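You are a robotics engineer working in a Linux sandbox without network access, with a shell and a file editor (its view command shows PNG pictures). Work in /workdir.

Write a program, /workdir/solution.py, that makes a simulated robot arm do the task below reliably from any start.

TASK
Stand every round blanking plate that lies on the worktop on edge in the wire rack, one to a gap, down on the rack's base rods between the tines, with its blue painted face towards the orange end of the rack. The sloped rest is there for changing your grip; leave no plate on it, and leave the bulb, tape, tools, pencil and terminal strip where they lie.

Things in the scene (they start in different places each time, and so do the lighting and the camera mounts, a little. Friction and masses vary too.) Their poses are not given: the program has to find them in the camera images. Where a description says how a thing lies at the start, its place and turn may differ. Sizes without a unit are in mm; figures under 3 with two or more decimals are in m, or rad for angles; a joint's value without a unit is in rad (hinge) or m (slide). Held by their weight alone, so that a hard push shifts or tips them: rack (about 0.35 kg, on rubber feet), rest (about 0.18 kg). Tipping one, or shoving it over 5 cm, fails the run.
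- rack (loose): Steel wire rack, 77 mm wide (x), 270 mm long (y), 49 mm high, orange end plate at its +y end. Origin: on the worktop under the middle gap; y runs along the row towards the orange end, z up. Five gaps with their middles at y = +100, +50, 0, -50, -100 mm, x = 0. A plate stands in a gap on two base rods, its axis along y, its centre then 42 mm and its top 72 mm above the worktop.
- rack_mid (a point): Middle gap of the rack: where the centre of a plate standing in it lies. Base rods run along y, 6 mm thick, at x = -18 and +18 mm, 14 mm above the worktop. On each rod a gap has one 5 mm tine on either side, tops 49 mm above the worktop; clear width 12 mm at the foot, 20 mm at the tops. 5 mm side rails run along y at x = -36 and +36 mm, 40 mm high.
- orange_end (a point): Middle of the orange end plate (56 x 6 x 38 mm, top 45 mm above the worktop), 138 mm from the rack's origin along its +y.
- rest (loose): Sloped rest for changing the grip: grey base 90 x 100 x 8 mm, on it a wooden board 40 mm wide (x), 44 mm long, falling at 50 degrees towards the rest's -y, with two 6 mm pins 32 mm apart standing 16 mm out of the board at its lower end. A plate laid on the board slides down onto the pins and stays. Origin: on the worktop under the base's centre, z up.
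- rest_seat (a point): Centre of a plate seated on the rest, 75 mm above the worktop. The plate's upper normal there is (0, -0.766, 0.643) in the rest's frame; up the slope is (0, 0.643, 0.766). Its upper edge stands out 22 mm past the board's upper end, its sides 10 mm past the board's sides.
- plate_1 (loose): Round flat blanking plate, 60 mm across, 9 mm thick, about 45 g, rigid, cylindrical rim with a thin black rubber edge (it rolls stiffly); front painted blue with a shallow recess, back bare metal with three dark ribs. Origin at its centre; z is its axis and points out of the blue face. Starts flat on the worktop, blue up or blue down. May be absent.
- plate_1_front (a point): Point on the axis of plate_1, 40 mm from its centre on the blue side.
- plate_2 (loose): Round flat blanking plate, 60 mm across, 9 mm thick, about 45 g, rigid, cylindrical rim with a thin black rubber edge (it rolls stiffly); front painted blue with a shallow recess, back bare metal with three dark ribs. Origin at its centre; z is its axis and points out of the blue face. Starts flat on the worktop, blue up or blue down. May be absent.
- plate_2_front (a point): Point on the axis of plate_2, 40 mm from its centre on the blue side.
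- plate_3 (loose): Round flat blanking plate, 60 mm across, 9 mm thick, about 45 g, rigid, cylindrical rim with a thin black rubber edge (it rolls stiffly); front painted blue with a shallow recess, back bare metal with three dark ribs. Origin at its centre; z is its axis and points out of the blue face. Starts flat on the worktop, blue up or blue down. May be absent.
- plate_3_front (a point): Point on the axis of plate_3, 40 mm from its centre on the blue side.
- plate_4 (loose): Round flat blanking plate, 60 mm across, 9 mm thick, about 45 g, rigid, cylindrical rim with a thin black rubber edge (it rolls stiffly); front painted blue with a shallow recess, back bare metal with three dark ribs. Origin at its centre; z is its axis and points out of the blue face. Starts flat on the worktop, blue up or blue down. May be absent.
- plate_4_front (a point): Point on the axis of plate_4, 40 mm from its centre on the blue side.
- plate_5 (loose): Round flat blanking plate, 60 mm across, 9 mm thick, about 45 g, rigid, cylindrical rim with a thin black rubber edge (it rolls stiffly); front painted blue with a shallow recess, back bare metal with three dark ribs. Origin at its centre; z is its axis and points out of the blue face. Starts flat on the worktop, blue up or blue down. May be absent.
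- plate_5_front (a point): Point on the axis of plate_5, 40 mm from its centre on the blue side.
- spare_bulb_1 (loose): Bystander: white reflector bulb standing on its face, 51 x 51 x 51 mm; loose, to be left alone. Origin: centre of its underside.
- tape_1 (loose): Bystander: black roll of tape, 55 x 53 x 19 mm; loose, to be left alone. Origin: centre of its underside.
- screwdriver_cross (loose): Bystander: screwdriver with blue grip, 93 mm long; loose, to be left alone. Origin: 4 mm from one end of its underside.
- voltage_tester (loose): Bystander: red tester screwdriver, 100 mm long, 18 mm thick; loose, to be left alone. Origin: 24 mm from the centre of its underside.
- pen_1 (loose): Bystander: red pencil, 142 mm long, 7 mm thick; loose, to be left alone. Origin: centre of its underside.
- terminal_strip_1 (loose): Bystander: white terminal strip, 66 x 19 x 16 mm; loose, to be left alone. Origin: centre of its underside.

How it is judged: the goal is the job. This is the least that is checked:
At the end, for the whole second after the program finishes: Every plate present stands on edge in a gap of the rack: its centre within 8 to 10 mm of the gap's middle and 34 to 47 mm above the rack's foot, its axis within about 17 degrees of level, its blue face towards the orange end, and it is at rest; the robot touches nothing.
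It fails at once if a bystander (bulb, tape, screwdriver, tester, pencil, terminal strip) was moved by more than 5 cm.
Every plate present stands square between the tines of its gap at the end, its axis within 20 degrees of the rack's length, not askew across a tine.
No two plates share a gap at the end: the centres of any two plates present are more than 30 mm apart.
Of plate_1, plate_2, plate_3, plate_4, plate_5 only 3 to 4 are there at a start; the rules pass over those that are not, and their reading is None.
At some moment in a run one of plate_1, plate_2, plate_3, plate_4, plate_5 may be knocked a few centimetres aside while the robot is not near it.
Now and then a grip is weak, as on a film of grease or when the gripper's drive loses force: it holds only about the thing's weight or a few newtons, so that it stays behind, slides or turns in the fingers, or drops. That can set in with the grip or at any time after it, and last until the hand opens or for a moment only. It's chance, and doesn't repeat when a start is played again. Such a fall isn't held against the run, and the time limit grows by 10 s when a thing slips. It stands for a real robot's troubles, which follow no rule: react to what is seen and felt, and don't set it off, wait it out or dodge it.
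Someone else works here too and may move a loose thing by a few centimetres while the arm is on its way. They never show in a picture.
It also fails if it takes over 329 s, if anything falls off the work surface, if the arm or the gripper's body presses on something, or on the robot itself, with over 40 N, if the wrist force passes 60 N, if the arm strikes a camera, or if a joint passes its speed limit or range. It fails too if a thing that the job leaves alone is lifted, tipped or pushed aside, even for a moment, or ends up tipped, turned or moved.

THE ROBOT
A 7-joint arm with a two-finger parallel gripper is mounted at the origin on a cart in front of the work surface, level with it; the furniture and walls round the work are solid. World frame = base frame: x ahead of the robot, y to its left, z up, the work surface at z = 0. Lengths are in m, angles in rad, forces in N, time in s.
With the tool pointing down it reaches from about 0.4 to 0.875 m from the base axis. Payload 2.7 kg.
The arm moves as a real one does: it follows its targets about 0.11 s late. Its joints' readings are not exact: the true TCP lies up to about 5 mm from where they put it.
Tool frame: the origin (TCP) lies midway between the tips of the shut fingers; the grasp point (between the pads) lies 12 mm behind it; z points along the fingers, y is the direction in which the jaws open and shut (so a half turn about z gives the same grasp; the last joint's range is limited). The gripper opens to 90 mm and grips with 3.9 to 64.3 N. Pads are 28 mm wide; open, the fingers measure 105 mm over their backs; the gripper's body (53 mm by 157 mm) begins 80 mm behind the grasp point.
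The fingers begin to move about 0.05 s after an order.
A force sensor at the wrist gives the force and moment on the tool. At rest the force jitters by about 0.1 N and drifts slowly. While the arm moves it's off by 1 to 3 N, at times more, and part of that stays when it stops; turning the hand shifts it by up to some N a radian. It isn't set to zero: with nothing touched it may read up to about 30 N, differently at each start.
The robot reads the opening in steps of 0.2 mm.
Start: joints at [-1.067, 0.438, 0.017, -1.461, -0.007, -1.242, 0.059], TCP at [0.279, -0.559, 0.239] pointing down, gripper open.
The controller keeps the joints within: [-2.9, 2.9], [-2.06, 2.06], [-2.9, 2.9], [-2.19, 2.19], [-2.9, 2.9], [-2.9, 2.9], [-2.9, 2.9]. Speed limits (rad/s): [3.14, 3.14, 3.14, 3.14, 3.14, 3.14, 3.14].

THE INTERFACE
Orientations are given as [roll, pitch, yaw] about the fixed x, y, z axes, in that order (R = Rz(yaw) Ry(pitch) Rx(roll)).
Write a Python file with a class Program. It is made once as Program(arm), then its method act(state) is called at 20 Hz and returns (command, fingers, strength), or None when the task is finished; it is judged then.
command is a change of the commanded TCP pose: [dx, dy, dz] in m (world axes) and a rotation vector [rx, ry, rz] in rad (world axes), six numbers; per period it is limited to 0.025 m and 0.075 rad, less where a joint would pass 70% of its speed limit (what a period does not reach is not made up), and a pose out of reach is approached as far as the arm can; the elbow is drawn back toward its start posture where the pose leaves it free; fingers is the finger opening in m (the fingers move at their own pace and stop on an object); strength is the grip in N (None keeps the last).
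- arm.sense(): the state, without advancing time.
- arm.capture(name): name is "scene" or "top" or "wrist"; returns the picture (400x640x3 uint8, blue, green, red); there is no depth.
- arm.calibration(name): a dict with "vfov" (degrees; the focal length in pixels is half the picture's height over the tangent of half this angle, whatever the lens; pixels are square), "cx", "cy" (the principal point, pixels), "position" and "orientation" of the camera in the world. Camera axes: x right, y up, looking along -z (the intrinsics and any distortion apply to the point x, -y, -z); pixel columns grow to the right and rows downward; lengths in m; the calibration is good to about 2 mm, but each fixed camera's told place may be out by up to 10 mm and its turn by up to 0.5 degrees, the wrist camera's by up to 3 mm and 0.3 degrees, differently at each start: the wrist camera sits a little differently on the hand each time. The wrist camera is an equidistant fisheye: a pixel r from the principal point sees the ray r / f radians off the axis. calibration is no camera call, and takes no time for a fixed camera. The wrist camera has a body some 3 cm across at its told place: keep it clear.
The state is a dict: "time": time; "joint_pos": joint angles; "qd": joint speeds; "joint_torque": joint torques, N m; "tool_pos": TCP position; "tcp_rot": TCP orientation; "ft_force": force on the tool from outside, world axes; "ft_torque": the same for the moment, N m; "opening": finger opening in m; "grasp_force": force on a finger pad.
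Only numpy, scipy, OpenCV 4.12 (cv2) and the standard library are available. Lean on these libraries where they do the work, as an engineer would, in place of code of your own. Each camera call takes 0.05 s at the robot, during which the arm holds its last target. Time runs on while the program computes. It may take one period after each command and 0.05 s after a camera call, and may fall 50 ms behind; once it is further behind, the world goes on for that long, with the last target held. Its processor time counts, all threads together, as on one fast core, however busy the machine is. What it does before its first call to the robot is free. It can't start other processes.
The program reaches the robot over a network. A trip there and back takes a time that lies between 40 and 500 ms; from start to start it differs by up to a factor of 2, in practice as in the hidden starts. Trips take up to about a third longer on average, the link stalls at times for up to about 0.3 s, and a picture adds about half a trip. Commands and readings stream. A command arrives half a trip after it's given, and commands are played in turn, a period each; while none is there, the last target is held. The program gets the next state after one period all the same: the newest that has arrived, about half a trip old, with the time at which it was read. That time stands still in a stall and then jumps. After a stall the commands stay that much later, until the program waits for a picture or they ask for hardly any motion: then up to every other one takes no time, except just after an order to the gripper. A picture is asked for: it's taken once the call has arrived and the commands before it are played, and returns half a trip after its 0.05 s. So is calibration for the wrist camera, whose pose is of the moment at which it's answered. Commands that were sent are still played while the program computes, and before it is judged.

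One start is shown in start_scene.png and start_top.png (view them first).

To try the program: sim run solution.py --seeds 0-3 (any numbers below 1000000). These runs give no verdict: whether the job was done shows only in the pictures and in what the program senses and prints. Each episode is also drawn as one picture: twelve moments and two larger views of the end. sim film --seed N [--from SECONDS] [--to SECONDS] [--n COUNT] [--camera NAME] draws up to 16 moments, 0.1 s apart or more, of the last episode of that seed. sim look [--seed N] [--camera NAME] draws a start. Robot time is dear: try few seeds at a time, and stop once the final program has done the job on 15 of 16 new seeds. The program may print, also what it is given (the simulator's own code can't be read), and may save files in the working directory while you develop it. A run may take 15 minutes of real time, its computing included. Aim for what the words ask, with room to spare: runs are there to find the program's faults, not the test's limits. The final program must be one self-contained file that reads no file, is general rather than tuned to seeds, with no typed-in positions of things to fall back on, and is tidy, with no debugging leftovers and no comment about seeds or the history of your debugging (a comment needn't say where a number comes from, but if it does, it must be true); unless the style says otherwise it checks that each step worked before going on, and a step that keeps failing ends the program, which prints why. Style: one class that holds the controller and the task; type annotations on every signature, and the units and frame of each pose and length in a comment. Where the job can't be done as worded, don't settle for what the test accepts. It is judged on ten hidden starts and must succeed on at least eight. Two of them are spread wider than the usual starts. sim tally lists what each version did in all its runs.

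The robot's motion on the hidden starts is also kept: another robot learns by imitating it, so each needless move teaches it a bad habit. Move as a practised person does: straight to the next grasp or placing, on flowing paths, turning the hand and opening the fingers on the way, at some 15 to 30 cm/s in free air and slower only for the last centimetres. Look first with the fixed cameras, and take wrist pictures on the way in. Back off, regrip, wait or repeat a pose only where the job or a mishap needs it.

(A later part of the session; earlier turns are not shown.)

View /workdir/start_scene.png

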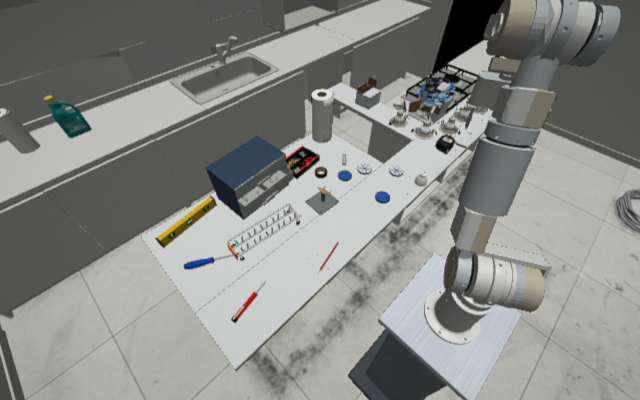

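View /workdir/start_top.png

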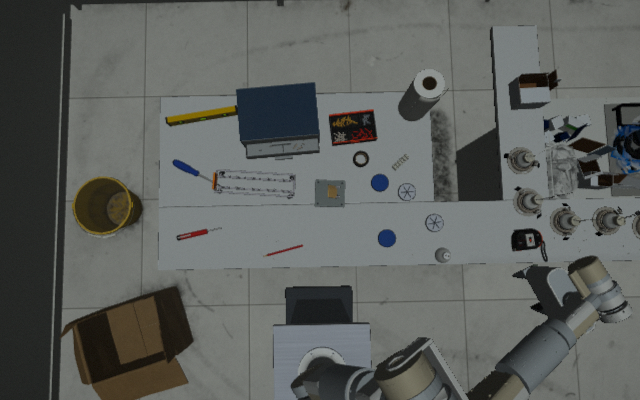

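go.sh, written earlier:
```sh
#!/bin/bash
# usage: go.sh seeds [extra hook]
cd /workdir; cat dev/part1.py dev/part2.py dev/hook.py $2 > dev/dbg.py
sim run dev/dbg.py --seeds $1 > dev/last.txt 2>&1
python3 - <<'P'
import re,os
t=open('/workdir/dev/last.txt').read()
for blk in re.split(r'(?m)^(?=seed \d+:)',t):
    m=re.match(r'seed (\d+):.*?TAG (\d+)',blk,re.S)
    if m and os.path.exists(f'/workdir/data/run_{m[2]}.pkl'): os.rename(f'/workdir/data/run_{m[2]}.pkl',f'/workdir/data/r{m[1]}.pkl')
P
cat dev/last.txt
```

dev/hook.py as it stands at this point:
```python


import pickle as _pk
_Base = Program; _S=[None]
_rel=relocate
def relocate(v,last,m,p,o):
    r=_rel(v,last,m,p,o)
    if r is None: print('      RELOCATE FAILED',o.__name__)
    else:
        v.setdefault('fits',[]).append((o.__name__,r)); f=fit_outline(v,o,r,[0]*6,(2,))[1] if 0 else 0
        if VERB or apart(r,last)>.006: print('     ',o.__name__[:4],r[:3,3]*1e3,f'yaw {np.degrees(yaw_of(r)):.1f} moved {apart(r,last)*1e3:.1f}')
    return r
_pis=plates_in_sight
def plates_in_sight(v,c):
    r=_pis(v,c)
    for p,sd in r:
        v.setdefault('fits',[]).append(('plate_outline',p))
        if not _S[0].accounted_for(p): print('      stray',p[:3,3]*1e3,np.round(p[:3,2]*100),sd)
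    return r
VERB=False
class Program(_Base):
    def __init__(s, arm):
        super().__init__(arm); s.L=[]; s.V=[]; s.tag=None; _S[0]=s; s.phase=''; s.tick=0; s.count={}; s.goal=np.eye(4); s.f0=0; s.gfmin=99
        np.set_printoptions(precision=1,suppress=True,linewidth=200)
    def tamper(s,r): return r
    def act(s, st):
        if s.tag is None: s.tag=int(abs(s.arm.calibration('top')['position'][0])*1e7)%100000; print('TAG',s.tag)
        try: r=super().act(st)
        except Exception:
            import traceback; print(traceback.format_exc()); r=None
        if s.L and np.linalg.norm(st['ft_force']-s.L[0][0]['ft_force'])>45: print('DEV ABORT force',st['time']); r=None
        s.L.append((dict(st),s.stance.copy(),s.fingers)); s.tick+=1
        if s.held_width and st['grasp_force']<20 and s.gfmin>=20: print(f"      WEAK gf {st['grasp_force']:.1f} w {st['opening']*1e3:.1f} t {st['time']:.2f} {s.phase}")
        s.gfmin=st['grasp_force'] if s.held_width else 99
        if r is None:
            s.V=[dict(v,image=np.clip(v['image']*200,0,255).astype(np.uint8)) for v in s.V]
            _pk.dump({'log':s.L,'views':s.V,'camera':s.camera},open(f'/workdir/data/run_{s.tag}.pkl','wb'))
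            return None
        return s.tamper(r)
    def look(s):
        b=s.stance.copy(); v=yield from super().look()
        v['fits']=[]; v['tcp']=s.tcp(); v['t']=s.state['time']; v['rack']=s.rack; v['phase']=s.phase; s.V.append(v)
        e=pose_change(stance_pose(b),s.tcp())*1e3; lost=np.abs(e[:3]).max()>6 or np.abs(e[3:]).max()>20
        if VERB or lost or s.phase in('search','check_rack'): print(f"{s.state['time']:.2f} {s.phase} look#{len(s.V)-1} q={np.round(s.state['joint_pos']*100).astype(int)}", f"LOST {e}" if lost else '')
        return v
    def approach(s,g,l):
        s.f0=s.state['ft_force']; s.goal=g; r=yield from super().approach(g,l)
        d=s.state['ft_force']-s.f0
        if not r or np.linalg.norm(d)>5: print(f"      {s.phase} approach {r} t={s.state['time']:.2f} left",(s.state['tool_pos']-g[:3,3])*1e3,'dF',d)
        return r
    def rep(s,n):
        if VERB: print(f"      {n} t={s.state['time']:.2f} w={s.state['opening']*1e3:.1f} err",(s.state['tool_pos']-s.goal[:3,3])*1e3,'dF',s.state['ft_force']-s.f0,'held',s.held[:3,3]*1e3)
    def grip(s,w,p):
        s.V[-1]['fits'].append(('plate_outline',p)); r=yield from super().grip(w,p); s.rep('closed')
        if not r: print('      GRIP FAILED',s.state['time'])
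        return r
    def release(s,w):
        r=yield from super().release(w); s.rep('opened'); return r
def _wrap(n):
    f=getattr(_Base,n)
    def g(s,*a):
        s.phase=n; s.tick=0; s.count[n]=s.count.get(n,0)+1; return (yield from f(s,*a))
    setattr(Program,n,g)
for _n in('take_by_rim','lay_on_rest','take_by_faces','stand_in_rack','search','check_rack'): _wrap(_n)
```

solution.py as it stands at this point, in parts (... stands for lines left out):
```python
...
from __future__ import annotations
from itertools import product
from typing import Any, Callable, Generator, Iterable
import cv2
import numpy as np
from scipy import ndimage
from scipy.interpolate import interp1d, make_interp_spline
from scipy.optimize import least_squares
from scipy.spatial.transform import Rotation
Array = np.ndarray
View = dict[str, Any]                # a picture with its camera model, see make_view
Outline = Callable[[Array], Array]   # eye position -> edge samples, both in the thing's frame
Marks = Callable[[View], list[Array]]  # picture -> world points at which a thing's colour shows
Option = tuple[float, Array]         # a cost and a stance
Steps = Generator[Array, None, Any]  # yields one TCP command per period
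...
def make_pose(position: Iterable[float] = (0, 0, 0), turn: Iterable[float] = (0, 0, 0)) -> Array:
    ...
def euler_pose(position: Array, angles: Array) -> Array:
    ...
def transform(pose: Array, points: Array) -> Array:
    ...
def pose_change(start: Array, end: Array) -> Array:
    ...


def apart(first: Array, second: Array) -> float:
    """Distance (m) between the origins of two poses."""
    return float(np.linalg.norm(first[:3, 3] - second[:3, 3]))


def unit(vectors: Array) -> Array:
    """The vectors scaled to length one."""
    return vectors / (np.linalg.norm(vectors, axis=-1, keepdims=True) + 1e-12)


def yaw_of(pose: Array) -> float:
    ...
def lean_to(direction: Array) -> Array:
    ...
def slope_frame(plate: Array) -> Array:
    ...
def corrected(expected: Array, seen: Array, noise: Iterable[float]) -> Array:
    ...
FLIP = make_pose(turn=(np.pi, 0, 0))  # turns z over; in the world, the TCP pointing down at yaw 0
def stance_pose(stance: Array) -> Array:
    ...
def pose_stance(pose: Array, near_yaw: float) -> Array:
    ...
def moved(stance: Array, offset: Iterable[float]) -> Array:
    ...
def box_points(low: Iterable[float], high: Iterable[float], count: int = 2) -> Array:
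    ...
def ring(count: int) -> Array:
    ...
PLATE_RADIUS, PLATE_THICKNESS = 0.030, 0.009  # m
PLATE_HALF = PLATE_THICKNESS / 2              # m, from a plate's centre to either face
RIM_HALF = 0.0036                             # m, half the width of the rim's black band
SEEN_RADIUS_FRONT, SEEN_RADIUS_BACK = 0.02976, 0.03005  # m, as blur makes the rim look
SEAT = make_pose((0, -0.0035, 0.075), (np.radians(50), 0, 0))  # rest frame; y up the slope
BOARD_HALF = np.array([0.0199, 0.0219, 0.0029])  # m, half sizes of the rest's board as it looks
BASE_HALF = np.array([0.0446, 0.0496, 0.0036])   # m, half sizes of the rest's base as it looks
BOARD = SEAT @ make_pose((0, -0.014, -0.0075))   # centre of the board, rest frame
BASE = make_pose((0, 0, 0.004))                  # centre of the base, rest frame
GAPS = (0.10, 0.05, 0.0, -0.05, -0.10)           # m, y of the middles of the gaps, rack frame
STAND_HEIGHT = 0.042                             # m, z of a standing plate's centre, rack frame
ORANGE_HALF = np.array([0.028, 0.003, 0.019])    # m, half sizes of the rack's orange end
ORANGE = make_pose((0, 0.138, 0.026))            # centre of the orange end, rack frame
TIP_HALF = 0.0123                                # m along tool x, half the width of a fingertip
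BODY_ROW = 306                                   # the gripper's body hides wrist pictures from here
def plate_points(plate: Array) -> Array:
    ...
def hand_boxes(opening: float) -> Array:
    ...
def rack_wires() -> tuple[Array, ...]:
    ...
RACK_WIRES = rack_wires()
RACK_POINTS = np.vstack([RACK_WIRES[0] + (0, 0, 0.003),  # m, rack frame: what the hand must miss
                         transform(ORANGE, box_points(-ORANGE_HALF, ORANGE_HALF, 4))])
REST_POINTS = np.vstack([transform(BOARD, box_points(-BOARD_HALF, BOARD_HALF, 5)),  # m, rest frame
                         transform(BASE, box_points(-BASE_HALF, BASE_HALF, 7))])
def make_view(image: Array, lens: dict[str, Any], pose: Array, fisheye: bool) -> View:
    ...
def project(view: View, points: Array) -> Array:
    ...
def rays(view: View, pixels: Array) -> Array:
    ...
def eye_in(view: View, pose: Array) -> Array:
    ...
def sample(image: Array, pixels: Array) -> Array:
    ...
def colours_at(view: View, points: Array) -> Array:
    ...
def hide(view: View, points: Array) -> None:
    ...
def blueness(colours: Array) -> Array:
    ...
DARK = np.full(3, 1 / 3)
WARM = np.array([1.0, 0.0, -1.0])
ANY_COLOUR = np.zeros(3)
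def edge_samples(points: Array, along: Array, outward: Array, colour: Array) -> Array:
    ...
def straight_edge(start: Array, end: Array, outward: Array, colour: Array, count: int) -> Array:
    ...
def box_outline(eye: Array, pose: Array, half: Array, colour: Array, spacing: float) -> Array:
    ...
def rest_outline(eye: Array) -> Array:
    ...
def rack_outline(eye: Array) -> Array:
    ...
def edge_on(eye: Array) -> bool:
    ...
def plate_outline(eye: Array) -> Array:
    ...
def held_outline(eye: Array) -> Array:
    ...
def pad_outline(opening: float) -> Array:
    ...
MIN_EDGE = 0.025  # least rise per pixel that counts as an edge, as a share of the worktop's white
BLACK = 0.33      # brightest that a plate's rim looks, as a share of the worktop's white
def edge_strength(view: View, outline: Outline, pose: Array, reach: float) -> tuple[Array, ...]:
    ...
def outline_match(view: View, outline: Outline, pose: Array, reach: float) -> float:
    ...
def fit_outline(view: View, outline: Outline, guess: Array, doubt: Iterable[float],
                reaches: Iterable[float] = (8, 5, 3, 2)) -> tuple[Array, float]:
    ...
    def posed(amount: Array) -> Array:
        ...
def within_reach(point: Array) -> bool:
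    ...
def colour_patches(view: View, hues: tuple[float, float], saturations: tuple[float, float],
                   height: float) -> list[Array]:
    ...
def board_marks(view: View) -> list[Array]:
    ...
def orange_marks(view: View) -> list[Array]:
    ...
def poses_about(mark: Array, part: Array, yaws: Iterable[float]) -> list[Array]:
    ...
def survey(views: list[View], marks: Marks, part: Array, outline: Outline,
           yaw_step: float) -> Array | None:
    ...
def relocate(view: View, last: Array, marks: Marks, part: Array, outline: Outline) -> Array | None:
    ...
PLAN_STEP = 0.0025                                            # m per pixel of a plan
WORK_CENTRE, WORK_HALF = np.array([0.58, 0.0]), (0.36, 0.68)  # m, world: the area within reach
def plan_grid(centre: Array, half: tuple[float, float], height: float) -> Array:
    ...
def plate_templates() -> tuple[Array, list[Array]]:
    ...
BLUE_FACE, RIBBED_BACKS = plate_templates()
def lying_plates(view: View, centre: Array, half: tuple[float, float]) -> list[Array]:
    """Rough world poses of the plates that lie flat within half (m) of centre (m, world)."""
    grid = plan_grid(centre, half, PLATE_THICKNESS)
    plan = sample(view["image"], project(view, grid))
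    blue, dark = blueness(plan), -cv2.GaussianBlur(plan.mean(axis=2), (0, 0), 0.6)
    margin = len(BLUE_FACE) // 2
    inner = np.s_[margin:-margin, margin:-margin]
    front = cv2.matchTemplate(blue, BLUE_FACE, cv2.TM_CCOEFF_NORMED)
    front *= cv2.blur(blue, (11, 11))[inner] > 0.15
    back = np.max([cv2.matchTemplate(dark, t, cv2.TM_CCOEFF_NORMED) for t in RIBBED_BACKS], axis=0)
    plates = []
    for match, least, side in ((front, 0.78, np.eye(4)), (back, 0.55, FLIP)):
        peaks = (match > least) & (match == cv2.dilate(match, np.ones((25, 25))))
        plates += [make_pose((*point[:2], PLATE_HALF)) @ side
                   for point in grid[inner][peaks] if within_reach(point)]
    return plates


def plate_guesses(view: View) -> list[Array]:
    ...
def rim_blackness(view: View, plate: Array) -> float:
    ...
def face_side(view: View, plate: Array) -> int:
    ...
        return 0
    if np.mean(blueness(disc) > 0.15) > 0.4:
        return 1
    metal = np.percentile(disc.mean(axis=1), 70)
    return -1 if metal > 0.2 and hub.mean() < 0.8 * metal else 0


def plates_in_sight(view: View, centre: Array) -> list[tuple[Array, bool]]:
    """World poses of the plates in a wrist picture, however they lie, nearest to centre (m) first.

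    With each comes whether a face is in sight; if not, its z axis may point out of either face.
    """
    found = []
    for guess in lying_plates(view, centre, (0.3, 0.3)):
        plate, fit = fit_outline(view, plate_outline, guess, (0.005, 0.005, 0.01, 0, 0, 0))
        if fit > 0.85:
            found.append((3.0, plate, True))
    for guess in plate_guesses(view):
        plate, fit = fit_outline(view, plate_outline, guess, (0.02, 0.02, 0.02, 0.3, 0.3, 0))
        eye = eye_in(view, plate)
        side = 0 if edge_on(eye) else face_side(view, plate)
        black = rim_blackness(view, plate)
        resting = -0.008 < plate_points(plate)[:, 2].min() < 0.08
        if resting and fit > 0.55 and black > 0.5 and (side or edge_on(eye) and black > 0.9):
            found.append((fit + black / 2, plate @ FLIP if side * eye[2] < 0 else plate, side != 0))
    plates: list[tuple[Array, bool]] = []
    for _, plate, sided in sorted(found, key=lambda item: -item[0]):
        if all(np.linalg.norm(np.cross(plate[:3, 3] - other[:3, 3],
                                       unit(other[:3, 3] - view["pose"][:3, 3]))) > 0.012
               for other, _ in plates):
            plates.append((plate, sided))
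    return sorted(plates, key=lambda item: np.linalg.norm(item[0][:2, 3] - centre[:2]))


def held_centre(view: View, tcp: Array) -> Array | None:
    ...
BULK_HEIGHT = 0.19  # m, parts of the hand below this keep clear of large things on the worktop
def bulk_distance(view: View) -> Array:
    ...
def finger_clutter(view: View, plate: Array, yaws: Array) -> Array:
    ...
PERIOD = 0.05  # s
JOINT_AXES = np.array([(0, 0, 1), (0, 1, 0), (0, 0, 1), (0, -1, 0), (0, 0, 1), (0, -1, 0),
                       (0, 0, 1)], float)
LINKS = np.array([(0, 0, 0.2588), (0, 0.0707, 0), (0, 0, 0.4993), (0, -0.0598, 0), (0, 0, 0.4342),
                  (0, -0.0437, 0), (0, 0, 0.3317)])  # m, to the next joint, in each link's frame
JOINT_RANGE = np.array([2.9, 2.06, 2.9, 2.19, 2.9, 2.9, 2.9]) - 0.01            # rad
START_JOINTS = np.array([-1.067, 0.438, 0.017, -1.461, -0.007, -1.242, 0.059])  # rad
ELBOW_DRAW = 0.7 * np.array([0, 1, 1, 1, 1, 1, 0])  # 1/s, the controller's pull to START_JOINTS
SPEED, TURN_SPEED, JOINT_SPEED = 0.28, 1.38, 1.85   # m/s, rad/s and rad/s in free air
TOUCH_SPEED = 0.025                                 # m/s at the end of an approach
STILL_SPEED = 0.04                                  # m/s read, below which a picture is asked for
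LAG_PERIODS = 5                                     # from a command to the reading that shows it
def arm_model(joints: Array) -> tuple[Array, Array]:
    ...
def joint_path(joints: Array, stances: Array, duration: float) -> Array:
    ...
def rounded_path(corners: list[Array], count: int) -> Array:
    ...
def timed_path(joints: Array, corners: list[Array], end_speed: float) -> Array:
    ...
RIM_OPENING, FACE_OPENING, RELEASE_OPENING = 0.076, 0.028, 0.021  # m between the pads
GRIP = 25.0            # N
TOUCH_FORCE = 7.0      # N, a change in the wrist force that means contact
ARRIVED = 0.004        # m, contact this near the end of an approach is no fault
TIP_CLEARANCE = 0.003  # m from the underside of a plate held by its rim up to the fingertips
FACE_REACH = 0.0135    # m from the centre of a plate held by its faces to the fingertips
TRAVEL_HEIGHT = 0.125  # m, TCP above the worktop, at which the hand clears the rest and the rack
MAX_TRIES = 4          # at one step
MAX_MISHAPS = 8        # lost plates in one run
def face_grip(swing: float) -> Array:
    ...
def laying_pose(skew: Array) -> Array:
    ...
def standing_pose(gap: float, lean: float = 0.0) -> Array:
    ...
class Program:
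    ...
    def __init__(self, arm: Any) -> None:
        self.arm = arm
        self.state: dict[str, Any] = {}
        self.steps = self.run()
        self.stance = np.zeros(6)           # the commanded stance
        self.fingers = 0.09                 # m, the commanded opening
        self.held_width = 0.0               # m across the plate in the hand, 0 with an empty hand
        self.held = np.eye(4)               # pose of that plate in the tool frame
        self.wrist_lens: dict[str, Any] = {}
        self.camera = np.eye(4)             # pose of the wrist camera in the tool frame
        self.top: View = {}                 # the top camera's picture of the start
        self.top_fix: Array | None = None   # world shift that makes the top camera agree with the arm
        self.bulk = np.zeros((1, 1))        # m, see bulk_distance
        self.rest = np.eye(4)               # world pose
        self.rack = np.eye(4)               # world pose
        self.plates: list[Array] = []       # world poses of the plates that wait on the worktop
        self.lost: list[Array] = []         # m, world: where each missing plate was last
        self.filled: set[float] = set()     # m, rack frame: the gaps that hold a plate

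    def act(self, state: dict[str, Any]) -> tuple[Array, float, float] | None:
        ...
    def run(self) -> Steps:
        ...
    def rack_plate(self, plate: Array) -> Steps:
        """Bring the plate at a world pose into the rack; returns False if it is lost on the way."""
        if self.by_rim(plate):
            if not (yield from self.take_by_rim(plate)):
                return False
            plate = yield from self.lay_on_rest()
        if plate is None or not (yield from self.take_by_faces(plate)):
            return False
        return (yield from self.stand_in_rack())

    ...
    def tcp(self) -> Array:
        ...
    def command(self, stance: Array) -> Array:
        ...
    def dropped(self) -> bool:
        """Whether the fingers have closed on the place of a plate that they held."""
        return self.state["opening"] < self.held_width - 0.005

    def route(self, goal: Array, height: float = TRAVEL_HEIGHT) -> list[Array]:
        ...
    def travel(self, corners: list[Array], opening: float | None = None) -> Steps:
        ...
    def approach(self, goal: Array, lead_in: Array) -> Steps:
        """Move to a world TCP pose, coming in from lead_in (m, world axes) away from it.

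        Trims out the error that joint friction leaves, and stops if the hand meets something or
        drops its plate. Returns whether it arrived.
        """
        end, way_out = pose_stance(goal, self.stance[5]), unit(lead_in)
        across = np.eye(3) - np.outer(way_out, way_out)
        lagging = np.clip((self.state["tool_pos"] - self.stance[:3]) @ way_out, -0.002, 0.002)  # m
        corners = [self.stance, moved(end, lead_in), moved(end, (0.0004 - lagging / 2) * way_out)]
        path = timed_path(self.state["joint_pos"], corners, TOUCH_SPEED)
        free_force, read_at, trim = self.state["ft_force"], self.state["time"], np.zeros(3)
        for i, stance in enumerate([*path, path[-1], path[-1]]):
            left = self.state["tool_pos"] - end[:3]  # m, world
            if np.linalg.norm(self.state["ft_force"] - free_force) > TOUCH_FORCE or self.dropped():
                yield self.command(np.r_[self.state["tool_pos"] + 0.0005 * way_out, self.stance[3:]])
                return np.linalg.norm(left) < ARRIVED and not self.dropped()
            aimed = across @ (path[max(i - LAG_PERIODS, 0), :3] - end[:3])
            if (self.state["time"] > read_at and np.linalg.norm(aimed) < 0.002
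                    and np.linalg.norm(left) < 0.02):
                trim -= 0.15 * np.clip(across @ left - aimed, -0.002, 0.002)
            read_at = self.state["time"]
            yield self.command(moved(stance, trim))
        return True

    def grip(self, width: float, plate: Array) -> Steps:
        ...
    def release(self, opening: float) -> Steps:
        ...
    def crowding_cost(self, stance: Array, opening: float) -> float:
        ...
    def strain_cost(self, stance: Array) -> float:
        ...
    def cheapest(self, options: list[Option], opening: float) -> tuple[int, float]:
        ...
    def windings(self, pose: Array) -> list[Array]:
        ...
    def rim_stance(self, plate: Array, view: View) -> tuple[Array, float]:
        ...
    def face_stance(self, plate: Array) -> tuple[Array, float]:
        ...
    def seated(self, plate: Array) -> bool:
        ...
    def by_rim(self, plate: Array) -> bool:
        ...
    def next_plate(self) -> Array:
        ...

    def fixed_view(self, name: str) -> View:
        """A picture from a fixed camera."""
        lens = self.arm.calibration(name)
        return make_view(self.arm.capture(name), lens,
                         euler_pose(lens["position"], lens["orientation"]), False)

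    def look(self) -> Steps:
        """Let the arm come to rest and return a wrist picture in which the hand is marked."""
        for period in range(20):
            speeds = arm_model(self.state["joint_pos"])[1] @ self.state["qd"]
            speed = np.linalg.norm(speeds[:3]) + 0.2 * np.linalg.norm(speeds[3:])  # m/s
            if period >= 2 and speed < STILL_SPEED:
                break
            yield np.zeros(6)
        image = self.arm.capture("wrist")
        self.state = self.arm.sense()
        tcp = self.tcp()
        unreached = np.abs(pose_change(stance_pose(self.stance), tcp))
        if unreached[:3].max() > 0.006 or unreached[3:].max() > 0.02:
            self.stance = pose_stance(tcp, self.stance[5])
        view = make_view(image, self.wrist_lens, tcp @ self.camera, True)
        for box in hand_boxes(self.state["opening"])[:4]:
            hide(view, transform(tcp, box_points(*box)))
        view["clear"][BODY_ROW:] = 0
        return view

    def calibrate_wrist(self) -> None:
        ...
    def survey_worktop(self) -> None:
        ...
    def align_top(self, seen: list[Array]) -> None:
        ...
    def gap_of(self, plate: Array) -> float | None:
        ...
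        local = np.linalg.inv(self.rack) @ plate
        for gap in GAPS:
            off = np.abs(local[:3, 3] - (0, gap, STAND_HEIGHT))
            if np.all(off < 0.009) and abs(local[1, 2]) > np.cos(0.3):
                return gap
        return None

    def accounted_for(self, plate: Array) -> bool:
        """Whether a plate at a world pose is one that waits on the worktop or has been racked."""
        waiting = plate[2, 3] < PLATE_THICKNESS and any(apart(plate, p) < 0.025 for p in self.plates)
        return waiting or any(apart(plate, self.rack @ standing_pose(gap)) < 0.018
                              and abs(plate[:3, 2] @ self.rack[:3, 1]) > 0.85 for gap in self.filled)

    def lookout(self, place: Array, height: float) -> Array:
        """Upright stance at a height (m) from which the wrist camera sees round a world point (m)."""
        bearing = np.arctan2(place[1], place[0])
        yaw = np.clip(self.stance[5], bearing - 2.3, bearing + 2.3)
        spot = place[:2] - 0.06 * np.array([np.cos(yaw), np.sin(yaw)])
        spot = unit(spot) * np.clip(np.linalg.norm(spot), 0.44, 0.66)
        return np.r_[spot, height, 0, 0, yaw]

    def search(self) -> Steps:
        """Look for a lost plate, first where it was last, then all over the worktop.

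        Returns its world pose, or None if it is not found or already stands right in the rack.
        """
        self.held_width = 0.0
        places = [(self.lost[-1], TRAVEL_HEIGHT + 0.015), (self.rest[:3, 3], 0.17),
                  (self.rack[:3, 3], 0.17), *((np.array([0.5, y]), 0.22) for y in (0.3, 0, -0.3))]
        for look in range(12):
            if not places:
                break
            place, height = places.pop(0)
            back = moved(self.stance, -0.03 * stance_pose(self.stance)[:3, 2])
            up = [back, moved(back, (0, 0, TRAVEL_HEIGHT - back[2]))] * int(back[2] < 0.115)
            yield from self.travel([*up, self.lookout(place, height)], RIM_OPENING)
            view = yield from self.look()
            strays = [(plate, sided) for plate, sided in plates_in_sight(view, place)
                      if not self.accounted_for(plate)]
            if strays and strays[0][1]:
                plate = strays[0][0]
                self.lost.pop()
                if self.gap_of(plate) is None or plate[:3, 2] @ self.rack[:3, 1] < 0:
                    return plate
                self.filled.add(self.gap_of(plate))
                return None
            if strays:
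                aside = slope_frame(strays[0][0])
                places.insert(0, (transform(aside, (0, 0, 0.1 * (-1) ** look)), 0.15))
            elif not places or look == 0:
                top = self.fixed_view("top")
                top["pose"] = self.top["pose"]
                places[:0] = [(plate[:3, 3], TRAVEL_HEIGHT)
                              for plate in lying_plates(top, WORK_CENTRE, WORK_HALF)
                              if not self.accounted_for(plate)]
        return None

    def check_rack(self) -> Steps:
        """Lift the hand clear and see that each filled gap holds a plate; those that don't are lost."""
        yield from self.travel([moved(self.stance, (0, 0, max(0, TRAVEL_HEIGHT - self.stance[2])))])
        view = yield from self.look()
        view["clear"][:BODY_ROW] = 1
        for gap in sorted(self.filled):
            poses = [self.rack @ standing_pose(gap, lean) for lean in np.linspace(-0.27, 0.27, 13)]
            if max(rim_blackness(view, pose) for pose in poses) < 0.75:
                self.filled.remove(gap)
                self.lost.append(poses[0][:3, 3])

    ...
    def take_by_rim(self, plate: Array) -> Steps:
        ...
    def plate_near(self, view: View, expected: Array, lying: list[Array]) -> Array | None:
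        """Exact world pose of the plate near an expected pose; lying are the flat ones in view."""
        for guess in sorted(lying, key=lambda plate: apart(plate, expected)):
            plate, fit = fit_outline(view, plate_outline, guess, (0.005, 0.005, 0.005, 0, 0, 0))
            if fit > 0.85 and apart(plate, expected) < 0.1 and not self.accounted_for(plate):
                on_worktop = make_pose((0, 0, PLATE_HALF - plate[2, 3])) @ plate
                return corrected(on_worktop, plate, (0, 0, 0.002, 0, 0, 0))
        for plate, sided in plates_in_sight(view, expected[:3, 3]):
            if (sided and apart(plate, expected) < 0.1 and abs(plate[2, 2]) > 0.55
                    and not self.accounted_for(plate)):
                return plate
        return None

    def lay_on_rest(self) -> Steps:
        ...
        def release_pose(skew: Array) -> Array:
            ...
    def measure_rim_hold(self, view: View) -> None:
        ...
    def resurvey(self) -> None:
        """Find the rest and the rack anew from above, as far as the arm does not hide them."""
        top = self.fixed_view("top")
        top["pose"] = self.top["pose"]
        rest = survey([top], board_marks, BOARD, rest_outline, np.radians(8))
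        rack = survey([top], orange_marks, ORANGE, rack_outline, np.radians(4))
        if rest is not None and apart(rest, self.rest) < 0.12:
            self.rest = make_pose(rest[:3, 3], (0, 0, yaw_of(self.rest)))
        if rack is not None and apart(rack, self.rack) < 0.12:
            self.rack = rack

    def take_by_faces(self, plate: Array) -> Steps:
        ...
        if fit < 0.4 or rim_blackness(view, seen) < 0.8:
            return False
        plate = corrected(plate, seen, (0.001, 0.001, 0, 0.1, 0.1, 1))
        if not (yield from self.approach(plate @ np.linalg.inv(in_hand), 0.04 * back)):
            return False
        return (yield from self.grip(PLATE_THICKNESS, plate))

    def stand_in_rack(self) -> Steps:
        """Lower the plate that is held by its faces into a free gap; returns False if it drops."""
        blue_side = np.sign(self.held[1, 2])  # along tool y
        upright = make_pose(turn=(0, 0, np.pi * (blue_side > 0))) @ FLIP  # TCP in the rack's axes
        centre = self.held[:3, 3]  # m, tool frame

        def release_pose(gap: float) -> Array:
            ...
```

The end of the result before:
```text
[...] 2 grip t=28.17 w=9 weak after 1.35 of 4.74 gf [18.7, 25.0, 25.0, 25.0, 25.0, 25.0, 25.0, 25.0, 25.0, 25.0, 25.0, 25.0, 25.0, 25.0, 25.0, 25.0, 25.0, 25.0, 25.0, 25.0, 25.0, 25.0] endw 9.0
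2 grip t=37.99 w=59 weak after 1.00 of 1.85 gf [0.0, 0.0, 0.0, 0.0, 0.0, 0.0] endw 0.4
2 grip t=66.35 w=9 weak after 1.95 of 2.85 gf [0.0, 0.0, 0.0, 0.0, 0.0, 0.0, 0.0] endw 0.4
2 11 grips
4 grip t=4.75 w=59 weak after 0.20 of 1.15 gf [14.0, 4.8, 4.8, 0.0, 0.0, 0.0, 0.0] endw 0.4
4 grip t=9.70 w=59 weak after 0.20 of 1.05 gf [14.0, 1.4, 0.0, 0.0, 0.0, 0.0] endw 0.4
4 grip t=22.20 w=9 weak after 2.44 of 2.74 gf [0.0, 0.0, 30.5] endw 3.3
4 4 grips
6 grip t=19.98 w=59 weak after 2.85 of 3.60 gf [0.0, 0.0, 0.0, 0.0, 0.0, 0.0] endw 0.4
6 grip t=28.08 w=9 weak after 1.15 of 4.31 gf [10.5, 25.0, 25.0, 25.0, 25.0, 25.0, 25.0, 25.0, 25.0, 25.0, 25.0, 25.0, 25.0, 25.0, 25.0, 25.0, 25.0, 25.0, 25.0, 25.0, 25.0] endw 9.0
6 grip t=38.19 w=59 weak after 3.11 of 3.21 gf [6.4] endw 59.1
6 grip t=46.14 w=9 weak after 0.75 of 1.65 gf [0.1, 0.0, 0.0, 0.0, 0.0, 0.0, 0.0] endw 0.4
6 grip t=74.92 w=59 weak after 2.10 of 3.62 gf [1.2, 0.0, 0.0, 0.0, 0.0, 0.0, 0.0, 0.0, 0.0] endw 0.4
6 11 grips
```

```bash
cd /workdir; python3 - <<'E'
s=open('solution.py').read()
def rep(a,b):
    global s
    assert s.count(a)==1,(s.count(a),a); s=s.replace(a,b)
rep('''        return self.state["opening"] < self.held_width - 0.005
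''','''        slack = 0.002 if self.state["grasp_force"] < 1.0 else 0.005  # m
        return self.state["opening"] < self.held_width - slack
''')
rep('''                yield self.command(np.r_[self.state["tool_pos"] + 0.0005 * way_out, self.stance[3:]])
''','''                back = self.state["tool_pos"] + 0.0005 * way_out - self.stance[:3]  # m, world
                periods = int(np.linalg.norm(back) / 0.018) + 1
                for _ in range(periods):
                    yield self.command(moved(self.stance, back / periods))
''')
rep('''        for period in range(20):
            speeds = arm_model(self.state["joint_pos"])[1] @ self.state["qd"]
            speed = np.linalg.norm(speeds[:3]) + 0.2 * np.linalg.norm(speeds[3:])  # m/s
            if period >= 2 and speed < STILL_SPEED:
                break
            yield np.zeros(6)
''','''        for period in range(24):
            opening = self.state["opening"]
            yield np.zeros(6)
            speeds = arm_model(self.state["joint_pos"])[1] @ self.state["qd"]
            speed = np.linalg.norm(speeds[:3]) + 0.2 * np.linalg.norm(speeds[3:])  # m/s
            if period and speed < STILL_SPEED and abs(self.state["opening"] - opening) < 0.001:
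                break
''')
rep('''def unit(vectors''','''def off_sight(eye: Array, first: Array, second: Array) -> float:
    """Distance (m) of the second pose's origin from the line from an eye (m) through the first's."""
    return float(np.linalg.norm(np.cross(second[:3, 3] - eye, unit(first[:3, 3] - eye))))


def unit(vectors''')
rep('''        if all(np.linalg.norm(np.cross(plate[:3, 3] - other[:3, 3],
                                       unit(other[:3, 3] - view["pose"][:3, 3]))) > 0.012
               for other, _ in plates):
''','''        if all(off_sight(view["pose"][:3, 3], other, plate) > 0.012 for other, _ in plates):
''')
rep('''    return sorted(plates, key=lambda item: np.linalg.norm(item[0][:2, 3] - centre[:2]))
''','''    return plates
''')
rep('''def plates_in_sight(view: View, centre: Array) -> list[tuple[Array, bool]]:
    """World poses of the plates in a wrist picture, however they lie, nearest to centre (m) first.
''','''def plates_in_sight(view: View) -> list[tuple[Array, bool]]:
    """World poses of the plates in a wrist picture, however they lie, the surest first.
''')
rep("lying_plates(view, centre, (0.3, 0.3)):","lying_plates(view, view[\"pose\"][:2, 3], (0.35, 0.35)):")
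rep('''        resting = -0.008 < plate_points(plate)[:, 2].min() < 0.08
        if resting and fit > 0.55 and black > 0.5 and (side or edge_on(eye) and black > 0.9):
''','''        near = np.linalg.norm(plate[:2, 3] - view["pose"][:2, 3]) < 0.22
        if near and fit > 0.55 and black > 0.5 and (side or edge_on(eye) and black > 0.9):
''')
a=s.index("    def accounted_for");b=s.index("    def lookout")
s=s[:a]+'''    def unaccounted(self, plate: Array, view: View) -> bool:
        """Whether a plate seen at a world pose is neither waiting nor racked, and could lie so."""
        waiting = plate[2, 3] < PLATE_THICKNESS and any(apart(plate, p) < 0.025 for p in self.plates)
        racked = abs(plate[:3, 2] @ self.rack[:3, 1]) > 0.8 and any(
            off_sight(view["pose"][:3, 3], plate, self.rack @ standing_pose(gap)) < 0.018
            for gap in self.filled)
        over_rack = np.all(np.abs(np.linalg.inv(self.rack) @ plate)[:2, 3] < (0.06, 0.16))
        over_rest = np.linalg.norm(plate[:2, 3] - self.rest[:2, 3]) < 0.045
        supported = -0.008 < plate_points(plate)[:, 2].min() < (0.08 if over_rack or over_rest
                                                                 else 0.02)
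        return bool(supported and not waiting and not racked)

'''+s[b:]
a=s.index("    def search");b=s.index("    def check_rack")
s=s[:a]+'''    def search(self) -> Steps:
        """Look for a lost plate, first where it was last, then all over the worktop.

        Returns its world pose, or None if it is not found or already stands right in the rack.
        """
        self.held_width, self.fingers = 0.0, self.state["opening"] if self.dropped() else self.fingers
        places = [(self.lost[-1], 0.14), (self.rest[:3, 3], 0.17), (self.rack[:3, 3], 0.17),
                  *((np.array([0.5, y]), 0.22) for y in (0.3, 0, -0.3))]  # m, world, and TCP height
        for count in range(14):
            if count or self.stance[2] < 0.08:
                if not places:
                    break
                back = moved(self.stance, -0.03 * stance_pose(self.stance)[:3, 2])
                way_up = [back, moved(back, (0, 0, TRAVEL_HEIGHT - back[2]))]
                yield from self.travel([*way_up * int(back[2] < TRAVEL_HEIGHT),
                                        self.lookout(*places.pop(0))])
            view = yield from self.look()
            strays = [item for item in plates_in_sight(view) if self.unaccounted(item[0], view)]
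            plate = next((plate for plate, sided in strays if sided), None)
            if plate is not None:
                self.lost.pop()
                if self.gap_of(plate) is None or plate[:3, 2] @ self.rack[:3, 1] < 0:
                    return plate
                self.filled.add(self.gap_of(plate))
                return None
            if strays:
                places.insert(0, (transform(strays[0][0], (0, 0, 0.1 * (-1) ** count)), 0.15))
            elif count == 1 or not places:
                top = self.top_view()
                places[:0] = [(plate[:3, 3], TRAVEL_HEIGHT)
                              for plate in lying_plates(top, WORK_CENTRE, WORK_HALF)
                              if self.unaccounted(plate, top)]
        return None

'''+s[b:]
rep('''        self.held_width, self.fingers = 0.0, self.state["opening"] if self.dropped() else self.fingers
''','''        self.held_width = 0.0
''')
rep('''    def look(self)''','''    def top_view(self) -> View:
        """A new picture from the top camera, with the camera's world pose as corrected so far."""
        return {**self.fixed_view("top"), "pose": self.top["pose"]}

    def look(self)''')
rep('''        top = self.fixed_view("top")
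        top["pose"] = self.top["pose"]
        rest =''','''        top = self.top_view()
        rest =''')
rep("< 0.1 and not self.accounted_for(plate):","< 0.1 and self.unaccounted(plate, view):")
rep("plates_in_sight(view, expected[:3, 3]):","plates_in_sight(view):")
rep("and not self.accounted_for(plate)):","and self.unaccounted(plate, view)):")
open('solution.py','w').write(s)
s=open('dev/hook.py').read()
s=s.replace("def plates_in_sight(v,c):\n    r=_pis(v,c)","def plates_in_sight(v):\n    r=_pis(v)").replace("not _S[0].accounted_for(p)","_S[0].unaccounted(p,v)")
open('dev/hook.py','w').write(s)
E
cat > dev/drop2.py <<'E'
_B3=Program
class Program(_B3):
    until=-1; armed=-1; done=()
    def tamper(s,r):
        k=len(s.filled)
        if not hasattr(s,'rng'): s.rng=np.random.default_rng(s.tag+1); s.done=set(); s.margin=0
        if k not in s.done and s.phase=='stand_in_rack' and s.held_width:
            l=transform(np.linalg.inv(s.rack),s.state['tool_pos'])
            if s.armed<0 and abs(l[0])<.035 and abs(l[1])<.14: s.armed=len(s.L)+int(s.rng.integers(0,14))
            if 0<=s.armed<=len(s.L):
                print(f"## DROP t={s.state['time']:.2f}",l*1e3); s.until=len(s.L)+2; s.done.add(k); s.armed=-1
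        return (r[0],.014,r[2]) if len(s.L)<s.until else r
E
dev/go.sh 3,9,12 dev/drop2.py
```

```text
seed 3: ran (110.59 s, 6.48 s of it while the program computed)
  peaks (forces smoothed over 0.04 s; joint_speed as a share of its limit): {'wrist_N': 12.92, 'joint_speed': 0.58}; upsets: ['plate_1 was moved 25 mm at 2.5 s', 'plate_5 knocked at 39.3 s']
  printed:
    TAG 26960
    ## DROP t=14.61 [  2.5 -54.4 123.6]
          WEAK gf 0.0 w 10.3 t 14.75 stand_in_rack
          stand_in_rack approach False t=15.06 left [ 1.8  1.8 57.6] dF [ 0.1 -0.4 -0.4]
    15.3 s: a plate is not where it should be; looking.
    15.60 search look#4 q=[  51   26   -4 -204    1  -85   42] 
    16.69 search look#5 q=[  57   21   -4 -204    1  -88   48] 
    19.15 search look#6 q=[  -6   39  -18 -186    9  -91  -32] 
    21.11 search look#7 q=[  34   25   -6 -191    2  -98   22] 
    22.78 search look#8 q=[  64   16    1 -202    0  -96   60] 
    24.11 search look#9 q=[  65   28    1 -174    0 -112   61] 
    26.24 search look#10 q=[  26   15  -22 -191    3 -109   -1] 
    28.49 search look#11 q=[ -34   33  -26 -168   10 -113  -67] 
    30.38 search look#12 q=[ -10   38  -13 -186    6  -90  -30] 
          rack [411.7 227.9   0.9] yaw 2.4 moved 6.4
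    48.13 search look#17 q=[  43   31   -6 -192    3  -92 -235] 
          stray [405.3 313.9  87.5] [ 19. -41. -89.] True
    50.1 s: a plate is not where it should be; looking.
    50.53 search look#19 q=[ 121   54  -27 -173  -29 -115  -37] 
    51.80 search look#20 q=[  84   31  -19 -193    7  -91  -86] 
          stray [638.6 142.9   0.6] [  0.   0. 100.] True
    ## DROP t=69.00 [  5.1  45.1 126. ]
          WEAK gf 0.0 w 10.3 t 69.20 stand_in_rack
          stand_in_rack approach False t=69.55 left [ 1.6 -1.5 69.7] dF [-0.2 -0.5  0.1]
    69.8 s: a plate is not where it should be; looking.
    70.09 search look#25 q=[  47   29   23 -198   -8  -88 -244] 
    71.40 search look#26 q=[  49   36   10 -184   -4  -95 -229] 
          stray [410.  279.7  71.8] [ -4. 100.  -2.] False
    72.76 search look#27 q=[  41   29   -3 -191    1  -94 -234] 
          stray [408.3 281.1  38.7] [ -4. 100.  -2.] True
          stray [405.2 313.8  89.8] [ 17. -43. -89.] True
    74.7 s: a plate is not where it should be; looking.
    76.29 search look#29 q=[  13   59   -7 -146    4 -109 -235] 
    77.58 search look#30 q=[  22   43   -7 -166    3 -106 -227] 
    79.17 search look#31 q=[  49   27   -4 -189    1  -99 -196] 
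    80.59 search look#32 q=[  49   41    1 -155    0 -118 -191] 
    82.68 search look#33 q=[   8   32  -13 -169    5 -114 -236] 
    85.15 search look#34 q=[ -44   49  -18 -145    9 -121 -239] 
    ## DROP t=99.97 [ 18.  -15.  128.8]
          WEAK gf 0.0 w 10.1 t 100.12 stand_in_rack
          stand_in_rack approach False t=100.63 left [ 1.5  0.4 71.9] dF [-0.1 -0.4 -0.2]
    100.9 s: a plate is not where it should be; looking.
    101.17 search look#39 q=[  38   25   23 -203   -7  -87 -254] 
          stray [404.5 230.4  28.8] [-97.  -4. -22.] False
    102.30 search look#40 q=[  50   18   12 -205   -2  -91 -231] 
    103.73 search look#41 q=[  45   33    3 -188   -1  -93 -231] 
          stray [405.5 229.1  28.5] [96.  5. 27.] False
    105.16 search look#42 q=[  40   46    2 -165   -1 -103 -232] 
          stray [403.8 228.7  29.2] [-96.  -4. -27.] True
          GRIP FAILED 109.2
    109.2 s: a plate is not where it should be; looking.
    Stopped at 109.2 s: plates keep being dropped or missed.
seed 9: ran (60.01 s, 3.71 s of it while the program computed)
  peaks (forces smoothed over 0.04 s; joint_speed as a share of its limit): {'wrist_N': 15.47, 'joint_speed': 0.52}; upsets: ['plate_1 was moved 22 mm at 7.8 s', 'plate_4 knocked at 43.3 s']
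  printed:
    TAG 48424
    ## DROP t=13.48 [   0.2 -104.1  128.3]
          WEAK gf 0.0 w 13.8 t 13.81 stand_in_rack
          stand_in_rack approach False t=14.00 left [ 2.2  1.2 58.8] dF [-0.3 -0.4  0.2]
    14.3 s: a plate is not where it should be; looking.
    14.53 search look#4 q=[  20   54    8 -158   -5 -102   15] 
    15.78 search look#5 q=[  24   43    4 -173   -2  -98   14] 
          stray [615.1 128.7  41.8] [ 13. -99.   1.] False
    17.25 search look#6 q=[  41   44    4 -169   -2 -102   32] 
    19.13 search look#7 q=[  21   20  -10 -197    2  -97   -4] 
          stray [615.5 130.3  39.1] [-12.  99.  -2.] True
    ## DROP t=33.15 [  0.7  93.3 128.3]
          WEAK gf 0.0 w 11.3 t 33.30 stand_in_rack
          stand_in_rack approach False t=33.77 left [ 1.  -0.6 69.2] dF [ 0.  -0.1 -0.2]
    34.1 s: a plate is not where it should be; looking.
    34.29 search look#12 q=[  32   59   34 -151  -21 -108 -256] 
    35.53 search look#13 q=[  38   57   16 -150   -9 -108 -224] 
          stray [589.4 323.4  40.3] [-12.  99.  -4.] False
    37.02 search look#14 q=[  29   56    8 -148   -5 -110 -228] 
          stray [588.9 323.2  41.7] [-14.  99.  -2.] True
    ## DROP t=52.38 [-29.  -13.  135.2]
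          WEAK gf 0.0 w 11.3 t 52.52 stand_in_rack
    52.9 s: a plate is not where it should be; looking.
    53.25 search look#18 q=[  19   55   42 -158  -25 -106 -259] 
          stray [602.  222.8  40.2] [-14.  99.   6.] False
    54.48 search look#19 q=[  33   55   23 -151  -13 -110 -221] 
    55.86 search look#20 q=[  30   56   15 -150   -9 -108 -224] 
    57.77 search look#21 q=[   8   38   -5 -173    2 -103 -234] 
          stray [600.2 226.4  41.6] [-12.  99.  -1.] True
    58.61 check_rack look#22 q=[   7   38   -5 -173    2 -103 -234] 
    3 plates stand in the rack.
seed 12: ran (81.85 s, 5.36 s of it while the program computed)
  peaks (forces smoothed over 0.04 s; joint_speed as a share of its limit): {'wrist_N': 9.08, 'joint_speed': 0.43}; upsets: ['plate_2 knocked at 16.7 s']
  printed:
    TAG 98496
    ## DROP t=15.52 [ 10.1  69.  130.4]
          WEAK gf 0.0 w 9.4 t 15.72 stand_in_rack
          stand_in_rack approach False t=16.27 left [ 3.7 -1.1 68.8] dF [-0.  -0.2  0.1]
    16.6 s: a plate is not where it should be; looking.
    16.81 search look#4 q=[  46   54   36 -161  -21 -104 -212] 
          stray [500.6 394.5  73.3] [-18. -98.   1.] False
    18.27 search look#5 q=[  39   46   19 -165   -9 -104 -224] 
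          stray [503.9 394.1  41.1] [18. 98. -2.] True
    21.6 s: a plate is not where it should be; looking.
    23.26 search look#7 q=[ -15   38  -32 -185   14  -94  -59] 
    25.27 search look#8 q=[  24   28  -14 -187    5  -99    3] 
    27.41 search look#9 q=[  65   31    1 -183    0 -101   61] 
    28.70 search look#10 q=[  66   28    0 -174    0 -113   60] 
    30.81 search look#11 q=[  27   14  -23 -191    4 -109   -3] 
          stray [ 549.8 -224.3    7.3] [   0.   -0. -100.] True
    33.7 s: a plate is not where it should be; looking.
    35.02 search look#13 q=[  -5   53  -25 -160   15 -103  169] 
    36.97 search look#14 q=[  29   45  -12 -164    6 -107  219] 
    39.07 search look#15 q=[  64   47    4 -158   -2 -109  244] 
    40.17 search look#16 q=[  64   45    4 -149   -2 -121  244] 
    42.19 search look#17 q=[  28   27  -12 -175    3 -112  190] 
    44.26 search look#18 q=[ -25   37  -17 -162    7 -115  132] 
    ## DROP t=57.52 [ 10.4  25.5 125.9]
          WEAK gf 0.0 w 10.9 t 57.67 stand_in_rack
          stand_in_rack approach False t=58.15 left [ 0.4 -1.  70. ] dF [ 0.1 -0.2 -0.2]
    58.5 s: a plate is not where it should be; looking.
    58.69 search look#23 q=[  40   47   35 -171  -19 -100 -217] 
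          stray [492.  348.5  77. ] [-14. -99.   0.] False
    60.22 search look#24 q=[  33   41   16 -172   -7 -101 -226] 
          stray [496.7 348.5  39.8] [15. 99. -3.] True
    ## DROP t=76.25 [ 11.3 -19.5 127. ]
          WEAK gf 0.0 w 10.9 t 76.40 stand_in_rack
          stand_in_rack approach False t=76.88 left [ 1.3 -0.9 69.6] dF [-0.2 -0.1  0. ]
    77.2 s: a plate is not where it should be; looking.
    77.42 search look#29 q=[  36   41   31 -180  -15  -95 -225] 
    78.81 search look#30 q=[  38   48   19 -165  -10 -103 -224] 
          stray [489.5 297.3  60.9] [16. 99. -4.] False
    80.27 search look#31 q=[  32   38    6 -177   -3  -99 -230] 
          stray [489.5 299.5  39.9] [15. 99.  3.] True
    Stopped at 80.1 s: a plate is lost and no camera shows it.
seed 3 drawn, picture: /workdir/pics/film_48_3.png
seed 9 drawn, picture: /workdir/pics/film_48_9.png
seed 12 drawn, picture: /workdir/pics/film_48_12.png
3 run
```

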